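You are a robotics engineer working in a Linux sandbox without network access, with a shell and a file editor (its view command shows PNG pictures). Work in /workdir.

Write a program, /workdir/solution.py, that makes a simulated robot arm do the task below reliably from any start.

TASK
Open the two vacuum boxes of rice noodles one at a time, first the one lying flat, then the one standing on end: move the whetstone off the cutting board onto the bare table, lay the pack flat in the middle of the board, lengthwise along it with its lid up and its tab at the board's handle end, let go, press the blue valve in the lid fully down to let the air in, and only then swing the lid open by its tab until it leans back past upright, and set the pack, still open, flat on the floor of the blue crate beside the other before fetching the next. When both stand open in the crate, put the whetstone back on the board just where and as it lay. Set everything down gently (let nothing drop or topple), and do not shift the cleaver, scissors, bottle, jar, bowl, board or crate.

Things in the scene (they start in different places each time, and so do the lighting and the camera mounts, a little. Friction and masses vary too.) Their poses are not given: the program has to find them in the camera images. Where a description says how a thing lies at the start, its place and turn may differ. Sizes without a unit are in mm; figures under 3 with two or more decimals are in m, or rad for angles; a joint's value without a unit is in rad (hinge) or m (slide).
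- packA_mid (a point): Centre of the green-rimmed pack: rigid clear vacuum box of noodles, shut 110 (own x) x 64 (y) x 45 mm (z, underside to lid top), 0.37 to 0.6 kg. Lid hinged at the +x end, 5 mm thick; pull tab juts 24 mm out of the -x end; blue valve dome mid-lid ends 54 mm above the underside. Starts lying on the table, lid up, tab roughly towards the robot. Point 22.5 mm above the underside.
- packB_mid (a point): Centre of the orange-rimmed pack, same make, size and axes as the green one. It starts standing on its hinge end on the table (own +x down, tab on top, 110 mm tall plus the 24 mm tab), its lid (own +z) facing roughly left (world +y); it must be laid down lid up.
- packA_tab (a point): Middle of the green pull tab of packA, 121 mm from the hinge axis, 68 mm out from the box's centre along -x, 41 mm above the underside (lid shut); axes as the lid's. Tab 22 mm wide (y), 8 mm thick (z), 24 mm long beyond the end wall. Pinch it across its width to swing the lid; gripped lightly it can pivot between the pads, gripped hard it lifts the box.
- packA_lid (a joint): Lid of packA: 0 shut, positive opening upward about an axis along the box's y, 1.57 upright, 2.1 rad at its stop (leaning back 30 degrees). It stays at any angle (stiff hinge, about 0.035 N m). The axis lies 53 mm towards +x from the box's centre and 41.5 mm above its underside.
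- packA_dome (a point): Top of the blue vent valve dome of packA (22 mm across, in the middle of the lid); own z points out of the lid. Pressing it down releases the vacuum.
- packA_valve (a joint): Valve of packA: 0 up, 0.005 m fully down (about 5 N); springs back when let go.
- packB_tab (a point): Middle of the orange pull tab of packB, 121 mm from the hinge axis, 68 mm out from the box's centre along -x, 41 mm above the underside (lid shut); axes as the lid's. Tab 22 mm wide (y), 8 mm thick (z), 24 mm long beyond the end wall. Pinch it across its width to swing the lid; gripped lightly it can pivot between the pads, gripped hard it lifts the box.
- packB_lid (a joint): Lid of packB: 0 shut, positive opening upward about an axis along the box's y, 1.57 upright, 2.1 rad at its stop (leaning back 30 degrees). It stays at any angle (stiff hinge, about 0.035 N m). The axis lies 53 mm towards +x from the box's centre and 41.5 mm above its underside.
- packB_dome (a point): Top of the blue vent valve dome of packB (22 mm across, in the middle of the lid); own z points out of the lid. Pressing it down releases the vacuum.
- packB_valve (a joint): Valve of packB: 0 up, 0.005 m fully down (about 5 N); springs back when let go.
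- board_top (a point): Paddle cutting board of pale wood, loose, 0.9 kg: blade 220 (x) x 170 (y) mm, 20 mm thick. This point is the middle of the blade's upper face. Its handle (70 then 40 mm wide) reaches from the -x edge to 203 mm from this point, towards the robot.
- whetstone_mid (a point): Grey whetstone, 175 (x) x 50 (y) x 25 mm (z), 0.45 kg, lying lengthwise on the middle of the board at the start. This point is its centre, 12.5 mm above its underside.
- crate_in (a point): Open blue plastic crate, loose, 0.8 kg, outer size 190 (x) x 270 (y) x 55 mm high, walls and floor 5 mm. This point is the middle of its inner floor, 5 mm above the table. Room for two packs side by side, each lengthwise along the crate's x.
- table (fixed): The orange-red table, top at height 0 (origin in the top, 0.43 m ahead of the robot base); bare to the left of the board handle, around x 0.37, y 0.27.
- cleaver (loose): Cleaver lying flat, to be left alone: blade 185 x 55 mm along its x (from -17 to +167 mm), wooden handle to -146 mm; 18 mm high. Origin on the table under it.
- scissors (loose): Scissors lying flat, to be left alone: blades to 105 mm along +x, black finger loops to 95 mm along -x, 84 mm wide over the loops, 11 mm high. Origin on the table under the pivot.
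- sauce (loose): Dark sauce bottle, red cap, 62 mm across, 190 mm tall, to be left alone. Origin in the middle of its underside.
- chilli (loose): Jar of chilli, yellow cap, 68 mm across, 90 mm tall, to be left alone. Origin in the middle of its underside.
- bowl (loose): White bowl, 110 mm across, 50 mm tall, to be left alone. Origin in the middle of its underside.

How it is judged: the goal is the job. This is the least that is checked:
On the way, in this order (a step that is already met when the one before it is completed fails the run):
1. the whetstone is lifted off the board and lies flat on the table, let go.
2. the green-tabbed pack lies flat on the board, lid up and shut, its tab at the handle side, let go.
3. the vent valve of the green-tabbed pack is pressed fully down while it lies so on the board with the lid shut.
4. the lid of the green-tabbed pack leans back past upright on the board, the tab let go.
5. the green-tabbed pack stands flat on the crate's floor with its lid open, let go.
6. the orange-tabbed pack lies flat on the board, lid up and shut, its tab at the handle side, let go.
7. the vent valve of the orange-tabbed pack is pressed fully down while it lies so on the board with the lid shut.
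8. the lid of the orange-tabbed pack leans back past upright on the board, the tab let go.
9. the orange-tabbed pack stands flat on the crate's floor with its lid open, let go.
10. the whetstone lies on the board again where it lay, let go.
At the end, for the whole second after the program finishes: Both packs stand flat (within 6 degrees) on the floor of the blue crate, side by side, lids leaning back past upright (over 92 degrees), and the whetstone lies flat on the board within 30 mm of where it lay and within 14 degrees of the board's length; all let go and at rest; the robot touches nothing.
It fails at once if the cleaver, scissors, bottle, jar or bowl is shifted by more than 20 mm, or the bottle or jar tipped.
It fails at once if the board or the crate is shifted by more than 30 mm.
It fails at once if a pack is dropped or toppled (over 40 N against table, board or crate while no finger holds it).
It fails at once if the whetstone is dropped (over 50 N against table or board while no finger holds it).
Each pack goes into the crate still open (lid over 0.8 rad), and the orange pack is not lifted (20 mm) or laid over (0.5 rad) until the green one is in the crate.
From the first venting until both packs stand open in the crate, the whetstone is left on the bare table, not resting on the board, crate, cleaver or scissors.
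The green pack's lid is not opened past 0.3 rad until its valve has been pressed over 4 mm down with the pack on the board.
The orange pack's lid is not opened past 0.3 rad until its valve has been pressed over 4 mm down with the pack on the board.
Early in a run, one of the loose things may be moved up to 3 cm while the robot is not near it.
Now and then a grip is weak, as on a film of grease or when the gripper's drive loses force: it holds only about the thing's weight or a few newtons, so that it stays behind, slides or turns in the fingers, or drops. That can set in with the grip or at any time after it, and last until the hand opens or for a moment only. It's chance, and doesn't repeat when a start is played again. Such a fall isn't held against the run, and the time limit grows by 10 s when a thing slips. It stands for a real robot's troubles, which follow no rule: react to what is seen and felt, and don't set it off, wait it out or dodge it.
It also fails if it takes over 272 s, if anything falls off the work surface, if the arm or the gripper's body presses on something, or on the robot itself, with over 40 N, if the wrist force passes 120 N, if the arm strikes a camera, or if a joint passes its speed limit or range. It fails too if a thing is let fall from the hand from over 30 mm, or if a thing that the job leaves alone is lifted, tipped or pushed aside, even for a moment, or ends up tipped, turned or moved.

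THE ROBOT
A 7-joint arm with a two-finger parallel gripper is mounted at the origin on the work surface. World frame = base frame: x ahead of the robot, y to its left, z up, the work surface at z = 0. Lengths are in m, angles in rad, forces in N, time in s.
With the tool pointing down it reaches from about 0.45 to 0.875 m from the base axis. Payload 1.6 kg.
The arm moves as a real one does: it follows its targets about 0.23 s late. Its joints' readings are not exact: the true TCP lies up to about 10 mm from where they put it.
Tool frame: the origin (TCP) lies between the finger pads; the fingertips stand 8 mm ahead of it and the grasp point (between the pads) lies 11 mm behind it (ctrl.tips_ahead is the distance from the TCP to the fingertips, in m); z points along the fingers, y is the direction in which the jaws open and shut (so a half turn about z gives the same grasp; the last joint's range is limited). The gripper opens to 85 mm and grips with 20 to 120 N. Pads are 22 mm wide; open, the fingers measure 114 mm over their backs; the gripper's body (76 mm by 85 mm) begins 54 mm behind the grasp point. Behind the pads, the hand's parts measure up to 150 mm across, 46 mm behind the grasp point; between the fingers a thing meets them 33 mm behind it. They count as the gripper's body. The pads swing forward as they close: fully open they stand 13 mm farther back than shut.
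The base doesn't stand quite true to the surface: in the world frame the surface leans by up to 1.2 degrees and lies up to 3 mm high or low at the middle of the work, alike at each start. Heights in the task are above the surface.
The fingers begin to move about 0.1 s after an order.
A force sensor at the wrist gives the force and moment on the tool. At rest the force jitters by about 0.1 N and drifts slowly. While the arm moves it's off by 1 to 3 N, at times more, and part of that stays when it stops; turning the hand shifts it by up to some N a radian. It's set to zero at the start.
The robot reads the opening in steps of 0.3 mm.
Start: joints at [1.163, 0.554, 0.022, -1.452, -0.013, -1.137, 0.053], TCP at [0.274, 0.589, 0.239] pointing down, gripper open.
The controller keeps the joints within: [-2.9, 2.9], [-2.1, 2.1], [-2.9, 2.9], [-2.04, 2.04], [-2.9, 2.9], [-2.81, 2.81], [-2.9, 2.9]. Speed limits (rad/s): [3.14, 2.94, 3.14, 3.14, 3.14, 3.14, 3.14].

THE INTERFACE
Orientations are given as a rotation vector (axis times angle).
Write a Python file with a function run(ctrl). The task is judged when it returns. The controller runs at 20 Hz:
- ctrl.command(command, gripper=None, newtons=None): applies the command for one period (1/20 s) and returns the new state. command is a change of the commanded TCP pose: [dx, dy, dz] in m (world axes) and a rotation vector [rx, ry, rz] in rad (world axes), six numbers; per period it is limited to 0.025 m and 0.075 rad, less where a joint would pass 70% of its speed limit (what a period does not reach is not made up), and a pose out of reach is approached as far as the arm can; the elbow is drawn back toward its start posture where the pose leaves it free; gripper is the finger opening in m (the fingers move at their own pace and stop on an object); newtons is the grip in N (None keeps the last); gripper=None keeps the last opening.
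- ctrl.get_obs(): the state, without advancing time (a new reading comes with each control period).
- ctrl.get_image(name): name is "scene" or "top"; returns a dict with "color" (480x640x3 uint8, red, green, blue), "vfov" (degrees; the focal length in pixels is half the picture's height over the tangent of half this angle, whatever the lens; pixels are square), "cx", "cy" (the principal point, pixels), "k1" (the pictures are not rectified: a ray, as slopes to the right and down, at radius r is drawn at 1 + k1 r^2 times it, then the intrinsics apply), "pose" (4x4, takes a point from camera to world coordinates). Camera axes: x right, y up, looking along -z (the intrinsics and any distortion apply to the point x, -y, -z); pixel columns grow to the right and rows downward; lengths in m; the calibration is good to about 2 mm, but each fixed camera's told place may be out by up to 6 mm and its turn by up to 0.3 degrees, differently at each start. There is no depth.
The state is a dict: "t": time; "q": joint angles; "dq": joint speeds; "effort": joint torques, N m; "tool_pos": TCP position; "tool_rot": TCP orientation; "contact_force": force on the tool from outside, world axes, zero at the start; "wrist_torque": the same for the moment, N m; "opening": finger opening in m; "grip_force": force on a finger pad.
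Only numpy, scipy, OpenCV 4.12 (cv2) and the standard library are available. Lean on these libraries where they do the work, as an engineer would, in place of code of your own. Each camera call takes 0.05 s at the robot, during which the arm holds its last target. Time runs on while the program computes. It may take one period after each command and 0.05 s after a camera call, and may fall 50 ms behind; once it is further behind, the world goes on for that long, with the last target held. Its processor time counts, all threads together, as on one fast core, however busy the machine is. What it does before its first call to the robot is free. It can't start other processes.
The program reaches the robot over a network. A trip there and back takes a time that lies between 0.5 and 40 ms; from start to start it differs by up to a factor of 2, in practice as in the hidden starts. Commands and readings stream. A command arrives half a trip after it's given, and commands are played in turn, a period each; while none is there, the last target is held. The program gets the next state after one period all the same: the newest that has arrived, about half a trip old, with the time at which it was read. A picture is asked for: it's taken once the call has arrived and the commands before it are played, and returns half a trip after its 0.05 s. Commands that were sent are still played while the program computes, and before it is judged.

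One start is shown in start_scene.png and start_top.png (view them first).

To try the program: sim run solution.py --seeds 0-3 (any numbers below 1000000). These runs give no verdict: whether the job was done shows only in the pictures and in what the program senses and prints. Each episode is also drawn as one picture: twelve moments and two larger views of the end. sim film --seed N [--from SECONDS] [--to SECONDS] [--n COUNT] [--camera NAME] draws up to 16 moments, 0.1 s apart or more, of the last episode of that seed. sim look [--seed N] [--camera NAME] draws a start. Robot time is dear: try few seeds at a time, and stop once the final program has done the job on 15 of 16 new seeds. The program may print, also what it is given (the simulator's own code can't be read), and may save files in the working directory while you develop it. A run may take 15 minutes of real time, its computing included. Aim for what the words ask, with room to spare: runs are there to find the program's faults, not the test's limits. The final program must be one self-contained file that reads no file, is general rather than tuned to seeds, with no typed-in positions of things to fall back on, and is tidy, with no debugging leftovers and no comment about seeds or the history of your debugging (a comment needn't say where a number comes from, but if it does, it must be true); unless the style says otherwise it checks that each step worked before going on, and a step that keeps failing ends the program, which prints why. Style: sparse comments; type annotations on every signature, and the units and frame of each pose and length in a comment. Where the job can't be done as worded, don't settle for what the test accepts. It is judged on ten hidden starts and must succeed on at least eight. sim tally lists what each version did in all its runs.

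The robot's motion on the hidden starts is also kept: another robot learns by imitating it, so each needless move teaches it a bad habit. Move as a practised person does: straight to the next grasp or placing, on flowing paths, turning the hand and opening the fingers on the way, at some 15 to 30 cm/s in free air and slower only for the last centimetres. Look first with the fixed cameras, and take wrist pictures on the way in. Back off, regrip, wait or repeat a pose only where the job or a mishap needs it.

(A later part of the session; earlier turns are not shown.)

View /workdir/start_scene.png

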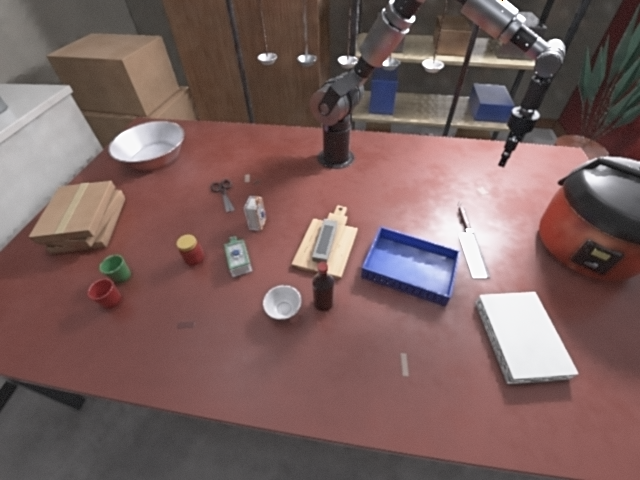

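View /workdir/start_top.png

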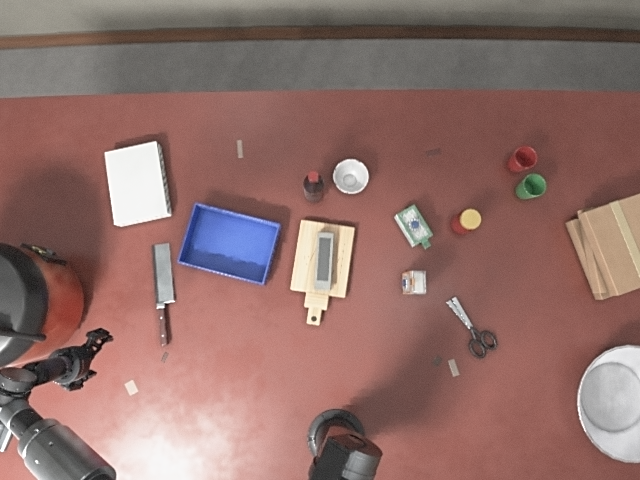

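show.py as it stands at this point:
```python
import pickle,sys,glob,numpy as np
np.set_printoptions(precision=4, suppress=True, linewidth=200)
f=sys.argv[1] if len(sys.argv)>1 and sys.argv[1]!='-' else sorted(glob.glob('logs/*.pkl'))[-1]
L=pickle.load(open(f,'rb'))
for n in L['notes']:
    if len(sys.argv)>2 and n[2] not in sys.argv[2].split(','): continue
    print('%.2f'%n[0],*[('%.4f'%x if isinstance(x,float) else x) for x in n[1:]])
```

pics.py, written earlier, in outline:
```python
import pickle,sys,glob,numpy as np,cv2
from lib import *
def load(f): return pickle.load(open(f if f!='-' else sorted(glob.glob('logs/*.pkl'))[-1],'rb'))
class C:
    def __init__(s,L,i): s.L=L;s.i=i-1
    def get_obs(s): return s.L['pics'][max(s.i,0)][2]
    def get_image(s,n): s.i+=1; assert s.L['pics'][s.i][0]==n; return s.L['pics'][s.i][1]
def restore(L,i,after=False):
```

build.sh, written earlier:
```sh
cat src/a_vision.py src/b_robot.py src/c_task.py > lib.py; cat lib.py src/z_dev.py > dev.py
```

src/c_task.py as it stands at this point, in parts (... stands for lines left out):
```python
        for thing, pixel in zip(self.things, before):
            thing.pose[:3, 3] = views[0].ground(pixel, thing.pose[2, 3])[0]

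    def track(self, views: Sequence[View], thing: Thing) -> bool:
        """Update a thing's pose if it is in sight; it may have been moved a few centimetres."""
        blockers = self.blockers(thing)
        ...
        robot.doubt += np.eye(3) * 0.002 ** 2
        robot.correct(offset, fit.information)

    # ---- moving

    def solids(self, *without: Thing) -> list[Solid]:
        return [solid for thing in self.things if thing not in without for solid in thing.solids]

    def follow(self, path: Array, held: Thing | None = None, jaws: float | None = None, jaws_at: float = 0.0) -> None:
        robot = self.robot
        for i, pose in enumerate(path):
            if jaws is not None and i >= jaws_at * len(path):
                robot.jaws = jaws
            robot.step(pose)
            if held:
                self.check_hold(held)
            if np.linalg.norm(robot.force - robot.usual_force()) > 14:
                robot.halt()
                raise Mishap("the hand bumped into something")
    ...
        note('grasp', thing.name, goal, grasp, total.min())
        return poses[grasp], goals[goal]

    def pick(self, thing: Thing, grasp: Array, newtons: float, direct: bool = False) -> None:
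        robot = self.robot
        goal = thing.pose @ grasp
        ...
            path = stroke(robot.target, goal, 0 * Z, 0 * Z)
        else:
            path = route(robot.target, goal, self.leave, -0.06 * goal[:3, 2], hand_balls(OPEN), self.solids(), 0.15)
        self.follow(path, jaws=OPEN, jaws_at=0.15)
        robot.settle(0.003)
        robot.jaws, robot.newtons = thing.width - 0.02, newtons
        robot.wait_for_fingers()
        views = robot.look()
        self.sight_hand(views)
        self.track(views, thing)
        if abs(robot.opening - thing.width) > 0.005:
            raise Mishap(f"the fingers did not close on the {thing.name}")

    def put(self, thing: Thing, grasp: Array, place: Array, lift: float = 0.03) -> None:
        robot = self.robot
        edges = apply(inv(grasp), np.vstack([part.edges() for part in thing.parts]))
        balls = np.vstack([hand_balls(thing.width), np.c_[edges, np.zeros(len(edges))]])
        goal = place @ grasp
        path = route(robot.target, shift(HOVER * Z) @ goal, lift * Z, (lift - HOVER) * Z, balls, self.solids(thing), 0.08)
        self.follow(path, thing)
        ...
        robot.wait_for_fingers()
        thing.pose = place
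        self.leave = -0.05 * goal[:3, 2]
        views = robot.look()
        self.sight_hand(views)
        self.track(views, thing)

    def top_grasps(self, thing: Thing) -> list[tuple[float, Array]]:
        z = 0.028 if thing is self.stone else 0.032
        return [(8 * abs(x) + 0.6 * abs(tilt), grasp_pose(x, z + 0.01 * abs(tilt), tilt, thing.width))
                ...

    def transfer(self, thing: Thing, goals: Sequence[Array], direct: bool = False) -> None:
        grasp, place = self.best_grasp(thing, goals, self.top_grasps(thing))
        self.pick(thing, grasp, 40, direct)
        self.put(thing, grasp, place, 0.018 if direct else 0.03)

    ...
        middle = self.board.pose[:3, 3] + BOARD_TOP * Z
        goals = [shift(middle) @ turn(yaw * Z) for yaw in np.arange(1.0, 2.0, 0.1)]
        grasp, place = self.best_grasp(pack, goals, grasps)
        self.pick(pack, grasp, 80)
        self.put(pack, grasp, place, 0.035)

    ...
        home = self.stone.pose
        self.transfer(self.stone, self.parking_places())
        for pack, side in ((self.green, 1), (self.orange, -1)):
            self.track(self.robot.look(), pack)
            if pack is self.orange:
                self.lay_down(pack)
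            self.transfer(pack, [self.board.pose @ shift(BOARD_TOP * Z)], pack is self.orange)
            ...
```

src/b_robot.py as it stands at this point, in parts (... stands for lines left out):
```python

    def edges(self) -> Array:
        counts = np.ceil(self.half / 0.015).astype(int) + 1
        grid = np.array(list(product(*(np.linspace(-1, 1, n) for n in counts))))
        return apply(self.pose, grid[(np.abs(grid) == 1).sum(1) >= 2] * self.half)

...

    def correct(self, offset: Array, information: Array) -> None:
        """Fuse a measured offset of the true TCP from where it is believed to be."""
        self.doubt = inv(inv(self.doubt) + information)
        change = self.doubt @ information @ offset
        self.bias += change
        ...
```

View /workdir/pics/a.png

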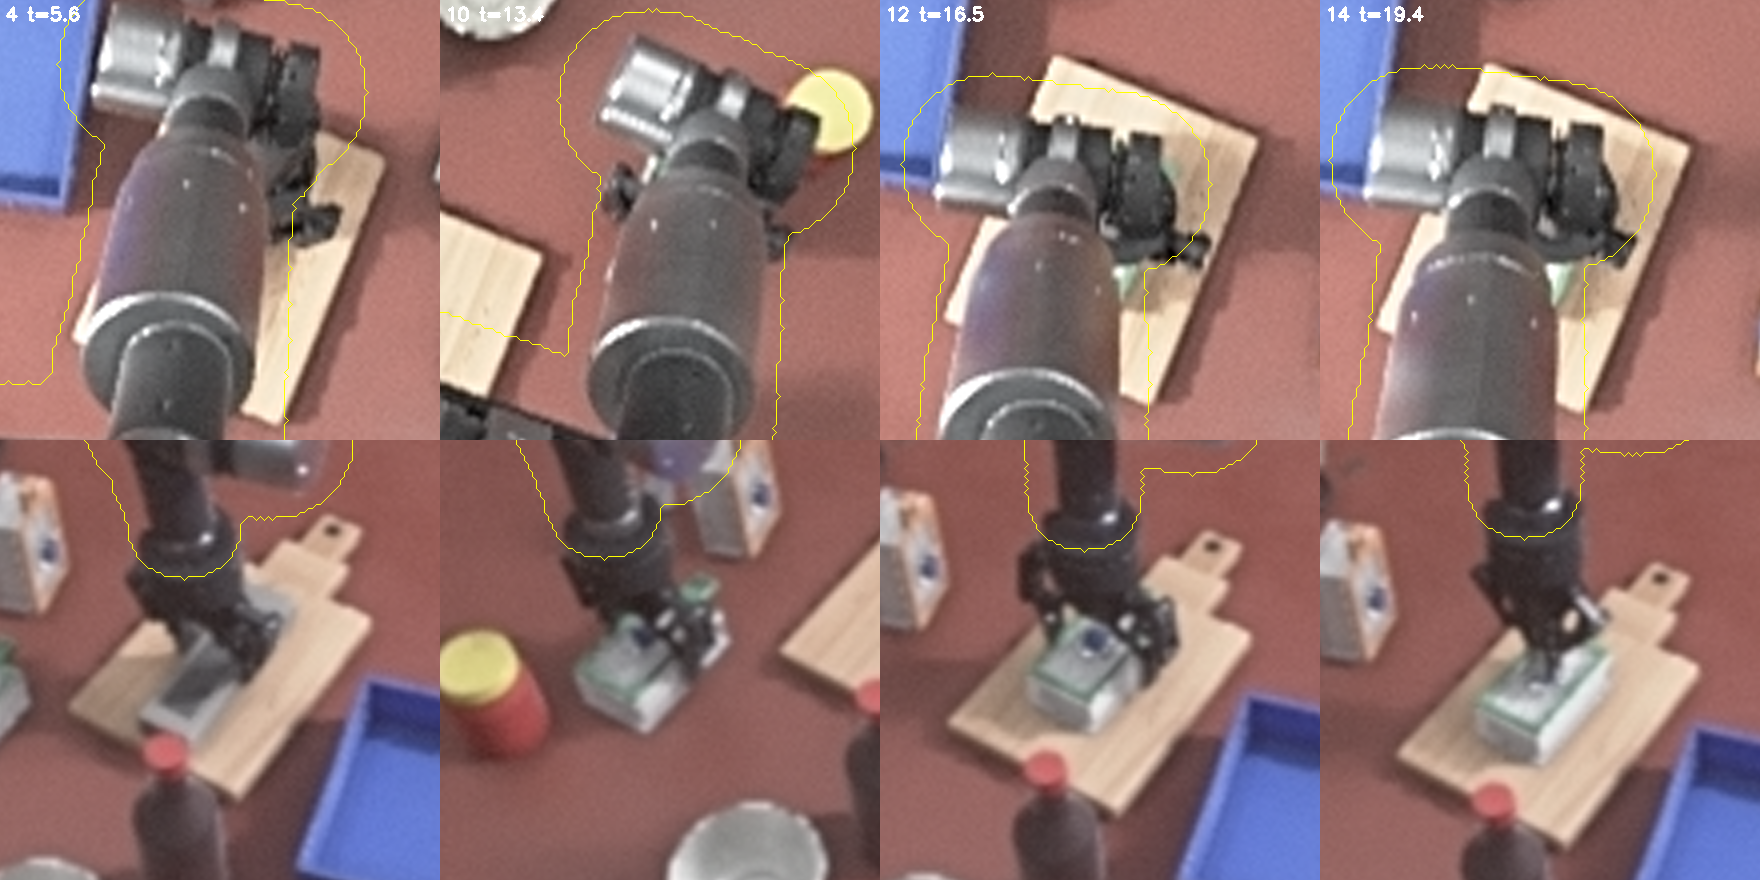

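```bash
cd /workdir; python3 - <<'E'
s=open('src/c_task.py').read()
a=s.index("    def track(");b=s.index("    # ---- moving")
s=s[:a]+'''    def in_sight(self, views: Sequence[View], thing: Thing, share: float) -> list[View]:
        """The views in which the arm leaves at least this share of the thing uncovered."""
        points = apply(thing.pose, thing.outline)
        pixels = [np.clip(view.project(points), 0, [639, 479]).astype(int) for view in views]
        return [view for view, p in zip(views, pixels) if 1 - view.hidden[p[:, 1], p[:, 0]].mean() >= share]

    def review(self, views: Sequence[View], things: Iterable[Thing]) -> None:
        """Follow any of these things that has been moved, if it is in plain sight from above."""
        for thing in things:
            near_hand = np.linalg.norm(thing.pose[:2, 3] - self.robot.pose[:2, 3]) < 0.13
            if near_hand or not self.in_sight(views[:1], thing, 0.85):
                continue
            for _, pose in search(views[0], thing.shape, [thing.pose], 0.04):
                if np.linalg.norm(twist(thing.pose, pose)) < 0.005:
                    continue
                blockers = self.blockers(thing)
                fits = [refine(views[:1], thing.shape, start, PLANAR, blockers, stages)
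                        for start, stages in ((thing.pose, (2,)), (pose, (4, 3, 3, 2, 2)))]
                note('review', thing.name, twist(thing.pose, pose)[:2], twist(thing.pose, fits[1].pose)[[0, 1, 5]], fits[0].misfit, fits[1].misfit)
                if fits[1].misfit < fits[0].misfit - 0.02:
                    thing.pose = fits[1].pose

    def track(self, views: Sequence[View], thing: Thing, axes: Sequence[int] = PLANAR) -> Fit:
        """Fit a thing near where it is believed to be."""
        fit = refine(self.in_sight(views, thing, 0.5), *thing.placed, axes, self.blockers(thing), (4, 3, 2, 2))
        note('track', thing.name, twist(thing.pose, fit.pose)[[0, 1, 5]], fit.misfit, fit.seen, np.sqrt(np.diag(inv(fit.information))))
        return fit

    def sight_hand(self, views: Sequence[View]) -> None:
        """Measure where the resting hand really is."""
        robot = self.robot
        fit = refine(views[1:], hand_shape(robot.opening), robot.pose, SPATIAL, [self.bottle.placed], (4, 3, 2, 2), 0.6)
        offset = twist(robot.pose, fit.pose)[:3]
        robot.correct(offset, fit.information)
        note('hand', robot.pose[:3, 3], robot.bias.copy(), fit.misfit, fit.seen)

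'''+s[b:]
s=s.replace("if np.linalg.norm(robot.force - robot.usual_force()) > 14:","if np.linalg.norm(robot.force) > max(felt, 8) + 10:")
s=s.replace("        for i, pose in enumerate(path):\n","        felt = np.linalg.norm(robot.force)\n        for i, pose in enumerate(path):\n")
s=s.replace("""        self.follow(path, jaws=OPEN, jaws_at=0.15)
""","""        far = np.flatnonzero(np.linalg.norm(path[:, :2, 3] - goal[:2, 3], axis=1) > 0.15)
        robot.jaws = OPEN
        if len(far):
            self.follow(path[:far[-1]])
            self.review(robot.look(("top",)), [thing] + [self.board] * (thing is self.stone))
            change, path = twist(goal, thing.pose @ grasp), path[far[-1]:]
            shares = ease(np.arange(len(path)) / (0.55 * len(path)))
            path = np.array([moved(pose, share * change) for pose, share in zip(path, shares)])
        self.follow(path)
""")
s=s.replace("def pick(self, thing: Thing, grasp: Array, newtons: float, direct: bool = False) -> None:","def pick(self, thing: Thing, grasp: Array, newtons: float, direct: bool = False) -> Array:")
s=s.replace("""        self.track(views, thing)
        if abs(robot.opening - thing.width) > 0.005:
            raise Mishap(f"the fingers did not close on the {thing.name}")
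""","""        if abs(robot.opening - thing.width) > 0.005:
            raise Mishap(f"the fingers did not close on the {thing.name}")
        self.review(views, self.things)
        self.track(views, thing)
        grasp = grasp.copy()
        grasp[[0, 2], 3] = apply(inv(thing.pose), robot.target[:3, 3])[[0, 2]]
        return grasp
""")
s=s.replace("        self.pick(thing, grasp, 40","        grasp = self.pick(thing, grasp, 40").replace("        self.pick(pack, grasp, 80","        grasp = self.pick(pack, grasp, 80")
s=s.replace("""        self.sight_hand(views)
        self.track(views, thing)

""","""        self.sight_hand(views)
        self.review(views, self.things)
        self.track(views, thing)

""")
s=s.replace("            self.track(self.robot.look(), pack)\n","")
s=s.replace("""        views = robot.look()
        self.sight_hand(views)
        self.track(views, pack)
""","""        robot.correct((goal[2, 3] - 0.005 - robot.pose[2, 3]) * Z, np.outer(Z, Z) / 0.0005 ** 2)
        views = robot.look()
        self.sight_hand(views)
        pack.pose = self.track(views, pack).pose
""")
open('src/c_task.py','w').write(s)
s=open('src/b_robot.py').read()
s=s.replace("""    @property
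    def solids(""","""    @property
    def outline(self) -> Array:
        return np.vstack([part.edges() for part in self.parts])

    @property
    def solids(""")
s=s.replace("""        self.doubt = inv(inv(self.doubt) + information)""","""        self.doubt = inv(inv(self.doubt + np.eye(3) * 0.0007 ** 2) + information)""")
s=s.replace("""        grid = np.array(list(product(*(np.linspace(-1, 1, n) for n in counts))))""","""        grid = np.indices(counts).reshape(3, -1).T * 2 / (counts - 1) - 1""")
open('src/b_robot.py','w').write(s)
s=open('pics.py').read()
open('pics.py','w').write(s)
E
sh build.sh; sim run dev.py --seeds 0; python3 show.py | grep -v ' press '
```

```text
seed 0: ran (72.66 s, 1.72 s of it while the program computed)
  peaks (forces smoothed over 0.04 s; joint_speed as a share of its limit): {'wrist_N': 30.64, 'joint_speed': 0.47}
  printed:
    log /workdir/logs/1799228052_6887.pkl t 71.2917
seed 0 drawn, picture: /workdir/pics/film_19_0.png
1 run
0.00 2 reg [[0. 0.]
 [0. 0.]
 [0. 0.]
 [0. 0.]
 [0. 0.]
 [0. 0.]
 [0. 0.]] {'top': array([-0.0021,  0.0006, -0.0004,  0.0004,  0.0018, -0.0005]), 'scene': array([ 0.0021, -0.0006, -0.0015,  0.0007, -0.0038,  0.001 ])} [array([-0.0071,  0.0012]), array([-0.015 ,  0.0009]), array([-0.0138, -0.0002]), array([-0.0172, -0.0009]), array([-0.0124,  0.0006]), array([-0.0131,  0.0013]), array([-0.011, -0.   ])]
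0.00 2 grasp whetstone 0 2 0.0960
5.59 5 hand [ 0.545  -0.0369  0.0368] [-0.0044 -0.0062  0.0002] 0.3129 0.6593
5.59 5 review green pack [0.0093 0.0119] [ 0.0096  0.0134 -0.0015] 0.4342 0.1608
5.59 5 track whetstone [-0.0054 -0.0016 -0.0059] 0.0615 0.4184 [0.0045 0.0036 0.0609]
8.81 5 touch whetstone 0.0027
9.31 7 hand [0.3684 0.2747 0.0186] [-0.0026 -0.0031  0.0004] 0.3565 0.7497
9.31 7 track whetstone [ 0.0021  0.0079 -0.0069] 0.1389 0.6206 [0.0013 0.001  0.0154]
9.31 7 grasp green pack 0 0 0.0000
13.74 10 hand [ 0.6285 -0.248   0.0169] [-0.0022 -0.0046  0.0014] 0.3592 0.7340
13.74 10 review whetstone [0.003  0.0091] [ 0.0024  0.0089 -0.0086] 0.2923 0.0719
13.74 10 track green pack [-0.0009 -0.0027 -0.021 ] 0.0860 0.4322 [0.002  0.0017 0.0397]
16.40 10 touch green pack 0.0022
16.85 12 hand [ 0.5313 -0.0369  0.036 ] [-0.0042 -0.006  -0.0007] 0.3205 0.7619
16.85 12 track green pack [ 0.0018  0.0015 -0.0383] 0.0645 0.4663 [0.0035 0.0036 0.0925]
20.17 12 pressed -0.0064 [-3.5912  0.2111 19.93  ] [ 0.2931  0.8861 -0.0177]
20.17 14 hand [ 0.5321 -0.0352  0.0769] [-0.0041 -0.0057  0.0005] 0.3429 0.7315
20.17 14 track green pack [ 0.0012 -0.0003 -0.003 ] 0.0620 0.6981 [0.0034 0.0023 0.0639]
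22.04 14 pinch 0.0248 0.0251 0.2040 [ 0.9716 -1.8455  0.1826]
22.09 14 pinch 0.0246 0.0251 0.1553 [ 0.9259 -1.5884  0.276 ]
22.14 14 pinch 0.0244 0.0248 0.4017 [ 0.9964 -2.0816  0.4923]
22.19 14 pinch 0.0242 0.0246 0.4314 [ 0.9393 -1.9851  0.3465]
22.24 14 pinch 0.0240 0.0246 0.4399 [ 0.7427 -2.0555  0.2937]
22.29 14 pinch 0.0238 0.0243 0.4433 [ 0.7257 -2.3643  0.2227]
22.34 14 pinch 0.0236 0.0240 0.4463 [ 0.9331 -2.0871  0.352 ]
22.39 14 pinch 0.0234 0.0238 0.4446 [ 0.6516 -2.3735  0.3359]
22.44 14 pinch 0.0232 0.0238 0.4494 [ 0.7384 -2.0663  0.3322]
22.49 14 pinch 0.0230 0.0235 0.4545 [ 0.657  -2.1322  0.2891]
22.54 14 pinch 0.0228 0.0232 0.4610 [ 0.7309 -2.5504  0.4305]
22.59 14 pinch 0.0226 0.0230 0.4545 [ 0.665  -2.2133  0.6634]
22.64 14 pinch 0.0224 0.0230 0.4625 [ 0.6111 -2.2694  0.5157]
22.69 14 pinch 0.0222 0.0227 0.4547 [ 0.5773 -2.1755  0.5044]
22.74 14 pinch 0.0220 0.0224 0.4711 [ 0.6716 -2.3469  0.7053]
22.79 14 pinch 0.0218 0.0222 0.5646 [ 0.6974 -2.1814  0.3719]
22.84 14 pinch 0.0216 0.0222 2.7211 [ 0.4748 -2.85    1.0236]
23.06 16 swing 0.0023 0.0219 9.3327 [ 0.0973 -3.2793  1.6372]
23.11 16 swing 0.0093 0.0219 9.3346 [ 0.2396 -3.2174  1.6461]
23.16 16 swing 0.0205 0.0219 9.3356 [ 0.0107 -3.173   1.8265]
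23.21 16 swing 0.0360 0.0219 9.3357 [ 0.2758 -3.2072  1.5293]
23.26 16 swing 0.0554 0.0219 9.2820 [ 1.5206 -3.694   0.9282]
23.31 16 swing 0.0787 0.0219 8.5186 [ 2.0288 -2.0645 -0.7902]
23.36 16 swing 0.1056 0.0219 8.4460 [ 2.2123 -2.3171 -0.9705]
23.41 16 swing 0.1358 0.0219 8.6857 [ 1.5806 -2.5542 -1.2659]
23.46 16 swing 0.1694 0.0219 8.4810 [ 1.0491 -2.7981 -1.0351]
23.51 16 swing 0.2059 0.0219 8.3722 [ 0.6268 -2.0667 -1.358 ]
23.56 16 swing 0.2453 0.0219 8.4158 [ 0.7285 -2.373  -1.2489]
23.61 16 swing 0.2874 0.0219 8.2482 [ 0.1515 -1.9339 -1.4947]
23.66 16 swing 0.3319 0.0219 8.0058 [-0.57   -1.7796 -1.3841]
23.71 16 swing 0.3788 0.0219 7.8664 [-0.7122 -1.6523 -0.8464]
23.76 16 swing 0.4277 0.0219 7.8391 [ 0.0018 -1.0363 -0.7958]
23.81 16 swing 0.4785 0.0219 7.8312 [ 0.7466 -1.1022 -1.193 ]
23.86 16 swing 0.5310 0.0219 7.7793 [ 0.7492 -0.9968 -1.0962]
23.91 16 swing 0.5851 0.0219 7.7136 [ 1.1324 -1.3135 -1.147 ]
23.96 16 swing 0.6404 0.0216 7.6844 [ 1.8491 -0.5984 -1.2695]
24.01 16 swing 0.6970 0.0216 7.7383 [ 0.7061 -0.34   -1.0203]
24.06 16 swing 0.7544 0.0216 7.7125 [ 1.0343 -0.3496 -1.9743]
24.11 16 swing 0.8127 0.0216 7.6655 [ 1.8277 -0.0052 -1.4006]
24.16 16 swing 0.8715 0.0216 7.6201 [ 1.6381 -0.7548 -1.2765]
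24.21 16 swing 0.9306 0.0216 7.5758 [ 1.8784 -1.0014 -1.7992]
24.26 16 swing 0.9900 0.0216 7.5400 [ 2.5657 -1.2411 -2.2866]
24.31 16 swing 1.0494 0.0216 7.5111 [ 2.0104 -1.6304 -2.1201]
24.36 16 swing 1.1085 0.0216 7.4686 [ 1.0927 -1.2154 -2.1248]
24.41 16 swing 1.1673 0.0216 7.4047 [ 1.4703 -1.3437 -2.3124]
24.46 16 swing 1.2256 0.0216 7.3317 [ 1.0688 -1.7832 -2.548 ]
24.51 16 swing 1.2830 0.0216 7.2534 [ 1.288  -2.1122 -2.3153]
24.56 16 swing 1.3396 0.0216 7.1781 [ 1.4108 -1.3811 -2.0842]
24.61 16 swing 1.3949 0.0216 7.1084 [ 1.992  -1.3922 -2.3307]
24.66 16 swing 1.4490 0.0216 7.0445 [ 1.1002 -0.7169 -2.676 ]
24.71 16 swing 1.5015 0.0216 6.9827 [ 0.6516 -1.6562 -3.0459]
24.76 16 swing 1.5523 0.0216 6.9230 [ 0.4596 -1.4242 -3.3644]
24.81 16 swing 1.6012 0.0216 6.8639 [ 0.1982 -1.1442 -3.048 ]
24.86 16 swing 1.6481 0.0216 6.8049 [ 1.3983 -1.0742 -3.2222]
24.91 16 swing 1.6926 0.0216 6.7483 [ 0.4188 -0.8198 -3.2649]
24.96 16 swing 1.7347 0.0216 6.6940 [ 0.4428 -0.8845 -3.3774]
25.01 16 swing 1.7741 0.0216 6.6419 [-0.0074 -1.8056 -3.245 ]
25.06 16 swing 1.8106 0.0216 6.5972 [ 0.7657 -1.1729 -3.3697]
25.11 16 swing 1.8442 0.0216 6.5657 [ 0.3675 -1.1537 -3.8832]
25.16 16 swing 1.8744 0.0216 6.5509 [ 0.1908 -1.7889 -3.0116]
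25.21 16 swing 1.9013 0.0216 6.5783 [ 0.9135 -1.55   -2.4218]
25.26 16 swing 1.9246 0.0216 6.5807 [ 0.7944 -1.7984 -2.9213]
25.31 16 swing 1.9440 0.0216 6.5809 [ 0.624  -1.3736 -2.6118]
25.36 16 swing 1.9595 0.0216 7.0040 [ 0.4684 -1.1608  1.7411]
25.41 16 swing 1.9707 0.0216 7.0876 [ 0.9103 -0.8371  2.3718]
25.46 16 swing 1.9777 0.0216 7.2812 [ 1.0323 -1.4967  3.9224]
25.51 16 swing 1.9800 0.0216 7.4747 [ 2.1886 -2.359   5.6935]
27.08 18 grasp green pack 0 0 0.0469
29.13 20 hand [ 0.5317 -0.036   0.0344] [-0.0049 -0.0063  0.0002] 0.3206 0.7488
29.13 20 track green pack [ 0.0006 -0.0012 -0.0039] 0.1423 0.5162 [0.0027 0.0036 0.0472]
33.13 20 touch green pack -0.0051
33.58 22 hand [0.6787 0.2657 0.0129] [-0.0041 -0.0043 -0.    ] 0.3097 0.7379
33.58 22 track green pack [ 0.009   0.0016 -0.0091] 0.2505 0.6150 [0.0009 0.0012 0.0168]
33.58 22 grasp orange pack 1 7 0.0575
37.68 25 hand [ 0.4525 -0.2381  0.0788] [-0.0045 -0.0038 -0.0006] 0.3037 0.6748
37.68 25 review green pack [0.0091 0.0001] [ 0.0128  0.0016 -0.0123] 0.2996 0.1881
37.68 25 track orange pack [ 0.0009 -0.0013 -0.0033] 0.0893 0.5044 [0.0023 0.0011 0.0527]
41.16 25 touch orange pack 0.0042
41.61 27 hand [ 0.5196 -0.057   0.0385] [-0.0043 -0.004  -0.0014] 0.3132 0.9259
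41.61 27 track orange pack [ 0.002  -0.0034 -0.0193] 0.0597 0.7749 [0.0013 0.0014 0.0484]
41.61 27 grasp orange pack 0 0 0.0000
43.60 29 hand [ 0.5297 -0.0377  0.0344] [-0.0054 -0.0057 -0.0012] 0.3051 0.7289
43.60 29 track orange pack [ 0.0033 -0.0052 -0.0156] 0.0561 0.4416 [0.0038 0.003  0.0726]
46.67 29 touch orange pack -0.0002
47.12 31 hand [ 0.5272 -0.0346  0.0327] [-0.0062 -0.0063 -0.0021] 0.3101 0.7664
47.12 31 track orange pack [ 0.0017  0.0042 -0.0143] 0.0627 0.4733 [0.0034 0.0034 0.0967]
50.49 31 pressed -0.0082 [-2.879   0.1173 22.8078] [ 0.2453  0.7864 -0.0137]
50.49 33 hand [ 0.5321 -0.0343  0.0764] [-0.0049 -0.0057  0.0004] 0.3314 0.7465
50.49 33 track orange pack [0.0024 0.0036 0.0134] 0.0499 0.7050 [0.0035 0.0025 0.0646]
52.27 33 pinch 0.0248 0.0251 0.3799 [ 0.5506 -2.195   0.2015]
52.32 33 pinch 0.0246 0.0251 0.2075 [ 0.6947 -2.0165 -0.1732]
52.37 33 pinch 0.0244 0.0248 0.6860 [ 0.5271 -2.784   0.2977]
52.42 33 pinch 0.0242 0.0246 0.5126 [ 0.5161 -2.587   0.4465]
52.47 33 pinch 0.0240 0.0246 0.6515 [ 0.7112 -2.9716  0.6039]
52.52 33 pinch 0.0238 0.0243 0.5488 [ 0.7322 -2.5689  0.4595]
52.57 33 pinch 0.0236 0.0240 0.5331 [ 0.5716 -2.5987  0.2898]
52.62 33 pinch 0.0234 0.0238 0.5302 [ 0.5652 -2.5953  0.3597]
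52.67 33 pinch 0.0232 0.0238 0.5706 [ 0.6238 -2.4968  0.347 ]
52.72 33 pinch 0.0230 0.0235 0.5398 [ 0.6375 -2.4727  0.2421]
52.77 33 pinch 0.0228 0.0232 0.5358 [ 0.6041 -2.4997  0.2645]
52.82 33 pinch 0.0226 0.0230 0.5341 [ 0.7016 -2.6203  0.4486]
52.87 33 pinch 0.0224 0.0230 0.5391 [ 0.544  -2.4517  0.2992]
52.92 33 pinch 0.0222 0.0227 0.7715 [ 0.5186 -2.5837  0.5315]
52.97 33 pinch 0.0220 0.0224 2.4911 [ 0.089  -2.8495  0.8089]
53.18 35 swing 0.0023 0.0222 7.8636 [-0.0699 -3.2414  1.5842]
53.23 35 swing 0.0093 0.0222 7.8646 [-0.0344 -3.5123  1.6698]
53.28 35 swing 0.0205 0.0222 7.8657 [ 0.0596 -3.6851  1.6012]
53.33 35 swing 0.0360 0.0222 7.8662 [-0.0098 -3.6407  1.5169]
53.38 35 swing 0.0554 0.0222 7.8279 [ 0.8987 -3.971   1.0587]
53.43 35 swing 0.0787 0.0222 7.0035 [ 1.8734 -2.8045 -0.3982]
53.48 35 swing 0.1056 0.0222 6.5052 [ 1.7195 -3.189  -0.5655]
53.53 35 swing 0.1358 0.0222 6.6669 [ 1.8924 -2.9611 -1.5969]
53.58 35 swing 0.1694 0.0222 6.3603 [ 0.8835 -2.0836 -1.9693]
53.63 35 swing 0.2059 0.0222 5.4523 [ 0.7784 -1.5472 -0.9661]
53.68 35 swing 0.2453 0.0222 4.6642 [ 0.4706 -1.3821 -1.0357]
53.73 35 swing 0.2874 0.0222 4.2589 [-0.1708 -1.5299 -0.8188]
53.78 35 swing 0.3319 0.0222 4.2736 [-0.1237 -1.9434 -1.1786]
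53.83 35 swing 0.3788 0.0222 4.5882 [-0.8038 -2.6201 -1.2966]
53.88 35 swing 0.4277 0.0222 5.0706 [-0.1343 -2.6099 -1.349 ]
53.93 35 swing 0.4785 0.0222 5.5128 [-0.0071 -2.4581 -1.2448]
53.98 35 swing 0.5310 0.0222 5.8510 [-0.3599 -2.3356 -1.4275]
54.03 35 swing 0.5851 0.0222 5.6591 [ 0.2372 -2.1834 -0.8326]
54.08 35 swing 0.6404 0.0222 5.4330 [ 0.9729 -2.531  -1.5165]
54.13 35 swing 0.6970 0.0222 5.2256 [ 0.5637 -3.4122 -1.4997]
54.18 35 swing 0.7544 0.0222 4.6999 [ 0.3821 -2.6842 -1.3342]
54.23 35 swing 0.8127 0.0222 3.9381 [ 1.2795 -2.4889 -1.1229]
54.28 35 swing 0.8715 0.0222 3.0989 [ 1.6692 -1.668  -1.0136]
54.33 35 swing 0.9306 0.0222 2.8102 [ 1.628  -1.8529 -1.8095]
54.38 35 swing 0.9900 0.0222 2.8221 [ 1.3614 -2.1142 -2.0422]
54.43 35 swing 1.0494 0.0222 2.5951 [ 1.6395 -1.9089 -2.0459]
54.48 35 swing 1.1085 0.0222 2.1923 [ 1.5203 -2.5031 -2.3522]
54.53 35 swing 1.1673 0.0222 2.1244 [ 1.4245 -1.4747 -1.9184]
54.58 35 swing 1.2256 0.0222 2.0125 [ 1.253  -2.1775 -1.6524]
54.63 35 swing 1.2830 0.0222 1.8902 [ 1.0004 -2.1906 -1.6852]
54.68 35 swing 1.3396 0.0222 1.7606 [ 0.9535 -1.5857 -1.6383]
54.73 35 swing 1.3949 0.0222 1.6254 [ 0.2806 -1.2838 -1.5923]
54.78 35 swing 1.4490 0.0222 1.4827 [ 1.001  -1.4358 -1.3003]
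54.83 35 swing 1.5015 0.0219 1.3500 [ 1.032  -1.4451 -1.6207]
54.88 35 swing 1.5523 0.0219 1.2278 [ 1.0274 -2.1613 -1.3952]
54.93 35 swing 1.6012 0.0219 1.1167 [ 1.269  -1.3286 -1.6709]
54.98 35 swing 1.6481 0.0219 1.0173 [ 0.7291 -1.4319 -0.979 ]
55.03 35 swing 1.6926 0.0219 0.9292 [ 0.3253 -0.6841 -0.9237]
55.08 35 swing 1.7347 0.0219 0.8520 [ 0.1771 -1.181  -0.592 ]
55.13 35 swing 1.7741 0.0219 0.7854 [ 0.9623 -1.7905 -1.1248]
55.18 35 swing 1.8106 0.0219 0.7285 [ 1.0174 -1.0236 -0.7701]
55.23 35 swing 1.8442 0.0219 0.6805 [ 0.7006 -1.2765 -0.7945]
55.28 35 swing 1.8744 0.0219 0.6406 [ 0.9611 -1.4079 -0.4561]
55.33 35 swing 1.9013 0.0219 0.6080 [ 0.8352 -1.7031 -0.1244]
55.38 35 swing 1.9246 0.0219 0.5815 [ 1.0579 -0.9723 -0.2366]
55.43 35 swing 1.9440 0.0219 0.5606 [ 0.9692 -1.1561 -0.5034]
55.48 35 swing 1.9595 0.0219 0.5525 [ 0.9716 -0.9198  0.3975]
55.53 35 swing 1.9707 0.0219 0.5550 [ 1.1409 -1.3157 -0.0454]
55.58 35 swing 1.9777 0.0219 0.5631 [ 1.1679 -0.9984  0.0289]
55.63 35 swing 1.9800 0.0219 0.5840 [ 1.1079 -1.1147  0.1805]
56.66 37 grasp orange pack 0 0 0.0469
58.76 39 hand [ 0.5328 -0.0321  0.0342] [-0.0058 -0.0062  0.0002] 0.3210 0.7562
58.76 39 track orange pack [-0.0017  0.0023  0.0004] 0.0971 0.4817 [0.0028 0.0038 0.0528]
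62.14 39 touch orange pack -0.0041
62.59 41 hand [0.6617 0.1564 0.0142] [-0.0054 -0.0054 -0.0001] 0.3336 0.7373
62.59 41 track orange pack [ 0.0013  0.003  -0.0133] 0.1245 0.5626 [0.0017 0.0022 0.0392]
62.59 41 grasp whetstone 0 2 0.0960
65.77 44 hand [0.3694 0.2815 0.0146] [-0.0048 -0.0034 -0.0006] 0.3409 0.7530
65.77 44 track whetstone [ 0.0016  0.0073 -0.0113] 0.1030 0.5064 [0.0014 0.0011 0.0164]
69.27 44 touch whetstone -0.0023
69.77 46 hand [ 0.5461 -0.0321  0.0306] [-0.005  -0.0049 -0.0011] 0.3125 0.6984
69.77 46 track whetstone [-0.0028  0.0028 -0.0033] 0.0826 0.4339 [0.0051 0.0036 0.0683]
```

View /workdir/pics/film_19_0.png

```bash
cd /workdir; python3 pics.py - raw 16 18 20 25 37; python3 - <<'E'
from pics import *
L=load('-')
for a,o in L['steps']:
    if 25.3<o['t']<27.2 or 32.6<o['t']<33.6: print('%.2f'%o['t'],a[1],o['tool_pos'].round(4),o['contact_force'].round(1),round(o['grip_force'],1),round(o['opening'],4))
Q=np.array([o['q'] for a,o in L['steps']]);print(Q.min(0),Q.max(0))
E
```

View /workdir/pics/a.png

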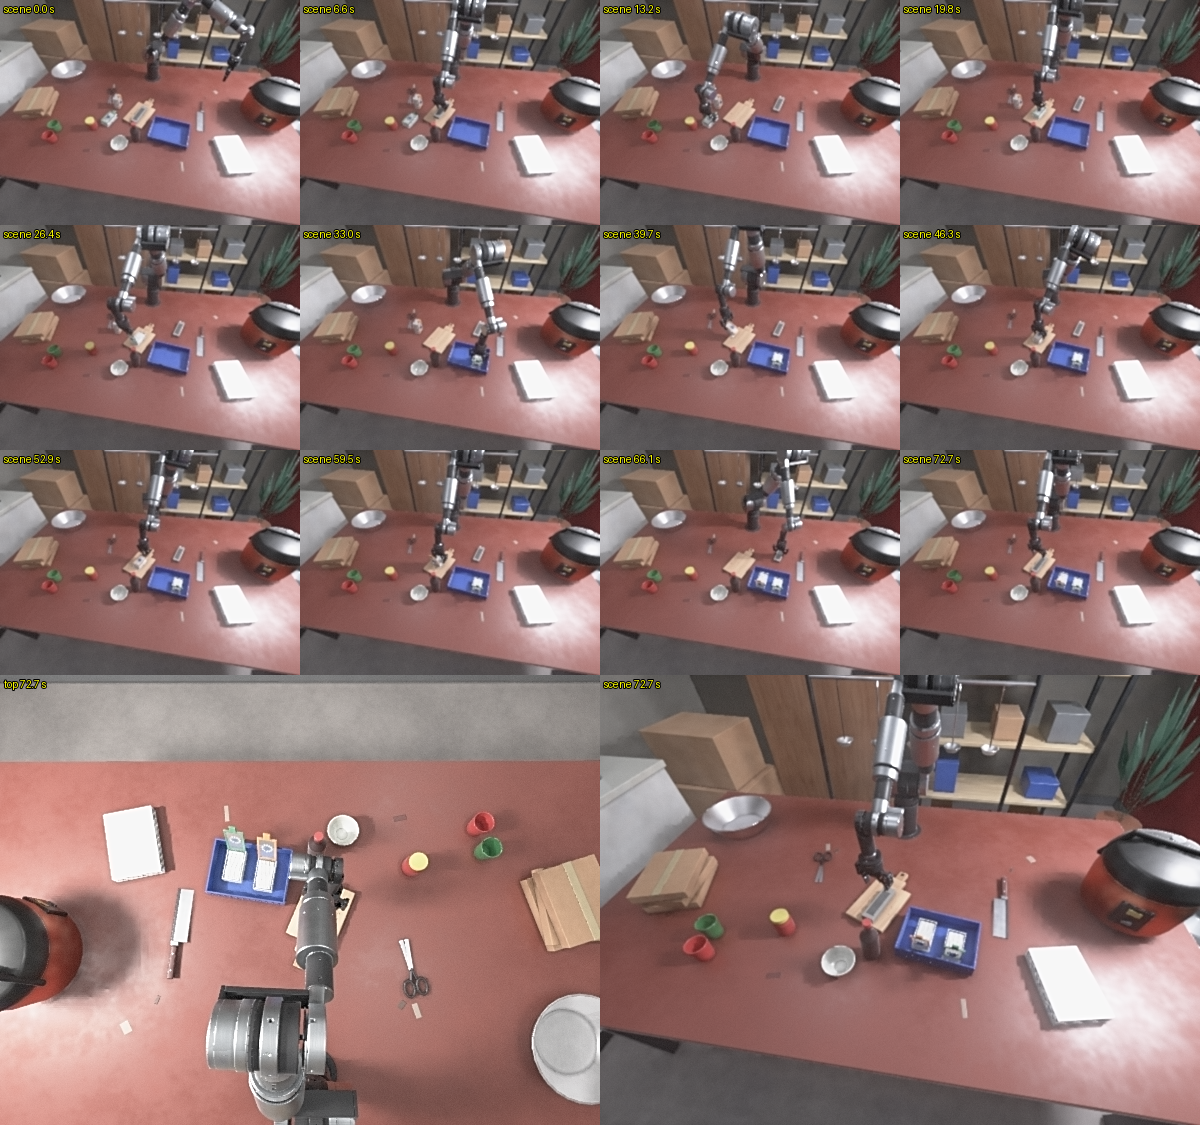

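```text
25.31 0.021600000000000022 [ 0.6108 -0.0633  0.1841] [ 0.6 -1.4 -2.6] 6.6 0.0216
25.36 0.021600000000000022 [ 0.6145 -0.065   0.1834] [ 0.5 -1.2  1.7] 7.0 0.0216
25.41 0.021600000000000022 [ 0.6181 -0.0666  0.1826] [ 0.9 -0.8  2.4] 7.1 0.0216
25.46 0.021600000000000022 [ 0.6213 -0.068   0.1818] [ 1.  -1.5  3.9] 7.3 0.0216
25.51 0.021600000000000022 [ 0.624  -0.0691  0.1809] [ 2.2 -2.4  5.7] 7.5 0.0216
25.56 0.021600000000000022 [ 0.6263 -0.0701  0.18  ] [ 2.3 -1.8  5.8] 7.6 0.0216
25.61 0.021600000000000022 [ 0.628  -0.0709  0.1794] [ 2.7 -2.1  6.1] 7.7 0.0216
25.66 0.021600000000000022 [ 0.6293 -0.0715  0.1788] [ 2.3 -1.5  5.8] 7.7 0.0216
25.71 0.021600000000000022 [ 0.6301 -0.0718  0.1785] [ 1.9 -1.8  5.7] 7.7 0.0216
25.76 0.021600000000000022 [ 0.6307 -0.072   0.1783] [ 2.1 -1.5  5.5] 7.6 0.0216
25.81 0.021600000000000022 [ 0.631  -0.0722  0.1782] [ 2.1 -1.7  5.1] 7.6 0.0216
25.86 0.021600000000000022 [ 0.6312 -0.0723  0.1781] [ 1.8 -1.5  4.7] 7.6 0.0216
25.91 0.021600000000000022 [ 0.6313 -0.0723  0.1781] [ 1.8 -1.7  4.7] 7.6 0.0216
25.96 0.021600000000000022 [ 0.6314 -0.0724  0.178 ] [ 1.8 -2.   5.2] 7.6 0.0216
26.01 0.021600000000000022 [ 0.6315 -0.0724  0.1779] [ 2.2 -2.1  5.7] 7.7 0.0216
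26.06 0.021600000000000022 [ 0.6317 -0.0725  0.1779] [ 2.2 -2.1  6.5] 7.7 0.0216
26.11 0.021600000000000022 [ 0.6318 -0.0726  0.1779] [ 2.5 -2.1  6.8] 7.8 0.0216
26.16 0.021600000000000022 [ 0.6319 -0.0726  0.1778] [ 2.5 -2.3  6.6] 7.8 0.0216
26.21 0.021600000000000022 [ 0.632  -0.0726  0.1777] [ 2.5 -2.3  7.1] 7.9 0.0216
26.26 0.021600000000000022 [ 0.6321 -0.0726  0.1777] [ 2.6 -2.2  7.3] 7.9 0.0216
26.31 0.021600000000000022 [ 0.6322 -0.0727  0.1777] [ 2.6 -2.4  7.2] 7.9 0.0216
26.36 0.021600000000000022 [ 0.6323 -0.0727  0.1776] [ 2.7 -2.4  7.3] 7.9 0.0216
26.41 0.021600000000000022 [ 0.6324 -0.0728  0.1775] [ 2.7 -2.5  7.1] 7.9 0.0216
26.46 0.021600000000000022 [ 0.6325 -0.0728  0.1775] [ 2.8 -2.5  7.6] 7.9 0.0216
26.51 0.021600000000000022 [ 0.6324 -0.0728  0.1774] [ 3.5 -2.7  8.6] 8.1 0.0216
26.56 0.021600000000000022 [ 0.6324 -0.0728  0.1772] [ 3.9 -2.3  8.6] 8.2 0.0216
26.78 0.05 [ 0.6318 -0.0725  0.1764] [ 4.1 -2.9  9. ] 8.5 0.0216
26.83 0.05 [ 0.6318 -0.0725  0.1764] [ 3.9 -2.7  9.3] 8.5 0.0216
26.88 0.05 [ 0.6316 -0.0724  0.1762] [ 0.2 -1.4  0.1] 0.0 0.0232
26.93 0.05 [ 0.6307 -0.0721  0.1756] [ 1.4 -1.2 -0.2] 0.0 0.0302
26.98 0.05 [ 0.6301 -0.0717  0.1752] [ 0.5 -1.6 -0.3] 0.0 0.0374
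27.03 0.05 [ 0.63   -0.0715  0.1749] [ 1.1 -1.5  0.1] 0.0 0.0449
27.08 0.05 [ 0.63   -0.0715  0.1747] [ 1.  -1.5 -0.3] 0.0 0.0497
27.13 0.085 [ 0.6299 -0.0715  0.1745] [ 1.1 -1.5 -0.4] 0.0 0.0499
27.18 0.085 [ 0.6299 -0.0716  0.1744] [ 1.1 -1.4 -0.3] 0.0 0.0499
32.63 0.044 [0.6836 0.2693 0.0219] [ 1.3 -1.5 -4.3] 44.8 0.0633
32.68 0.044 [0.6836 0.2693 0.0211] [ 1.  -1.2 -4.1] 44.8 0.0633
32.73 0.044 [0.6836 0.2692 0.0204] [ 1.1 -1.2 -4.2] 44.8 0.0633
32.78 0.044 [0.6836 0.2693 0.0196] [ 0.9 -1.2 -3.9] 44.8 0.0633
32.83 0.044 [0.6835 0.2693 0.0189] [ 0.9 -1.1 -4.3] 44.8 0.0633
32.88 0.044 [0.6835 0.2694 0.0182] [ 1.1 -1.3 -4.3] 44.8 0.0633
32.93 0.044 [0.6835 0.2694 0.0175] [ 0.9 -1.4 -4.1] 44.8 0.0633
32.98 0.044 [0.6835 0.2695 0.0167] [ 0.9 -1.  -4.1] 44.8 0.0633
33.03 0.044 [0.6834 0.2694 0.016 ] [ 0.9 -1.2 -4.3] 44.8 0.0633
33.08 0.044 [0.6834 0.2694 0.0153] [ 0.9 -1.2 -1.8] 45.2 0.0633
33.13 0.044 [0.6835 0.2695 0.0152] [-2.4 -1.2 11.5] 46.7 0.0633
33.18 0.044 [0.6835 0.2694 0.0152] [-2.8 -1.5 11.9] 46.6 0.0633
33.23 0.044 [0.6835 0.2695 0.0152] [-3.9 -2.1 15.5] 47.1 0.0633
33.28 0.044 [0.6835 0.2694 0.0152] [-4.1 -2.5 15.2] 47.2 0.0633
33.33 0.085 [0.6835 0.2694 0.0152] [-3.7 -2.7 14.4] 47.1 0.0633
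33.38 0.085 [0.6835 0.2695 0.0152] [-3.4 -2.8 13.9] 47.0 0.0633
33.43 0.085 [0.6835 0.2695 0.015 ] [ 0.3 -1.5  0.4] 0.0 0.0649
33.48 0.085 [0.6834 0.2695 0.0147] [ 1.2 -0.7  0.2] 0.0 0.0716
33.53 0.085 [0.6833 0.2695 0.0144] [ 1.1 -1.1  0.4] 0.0 0.0782
33.58 0.085 [0.6832 0.2696 0.0142] [ 1.1 -1.1  0.5] 0.0 0.0841
[-0.75306241  0.45879961 -0.65208535 -2.03522786 -0.80550688 -1.39441361
 -2.37449228] [ 1.16325114  0.97050723  0.37369044 -1.27571378  0.91924066 -0.49657255
  0.7454834 ]
```

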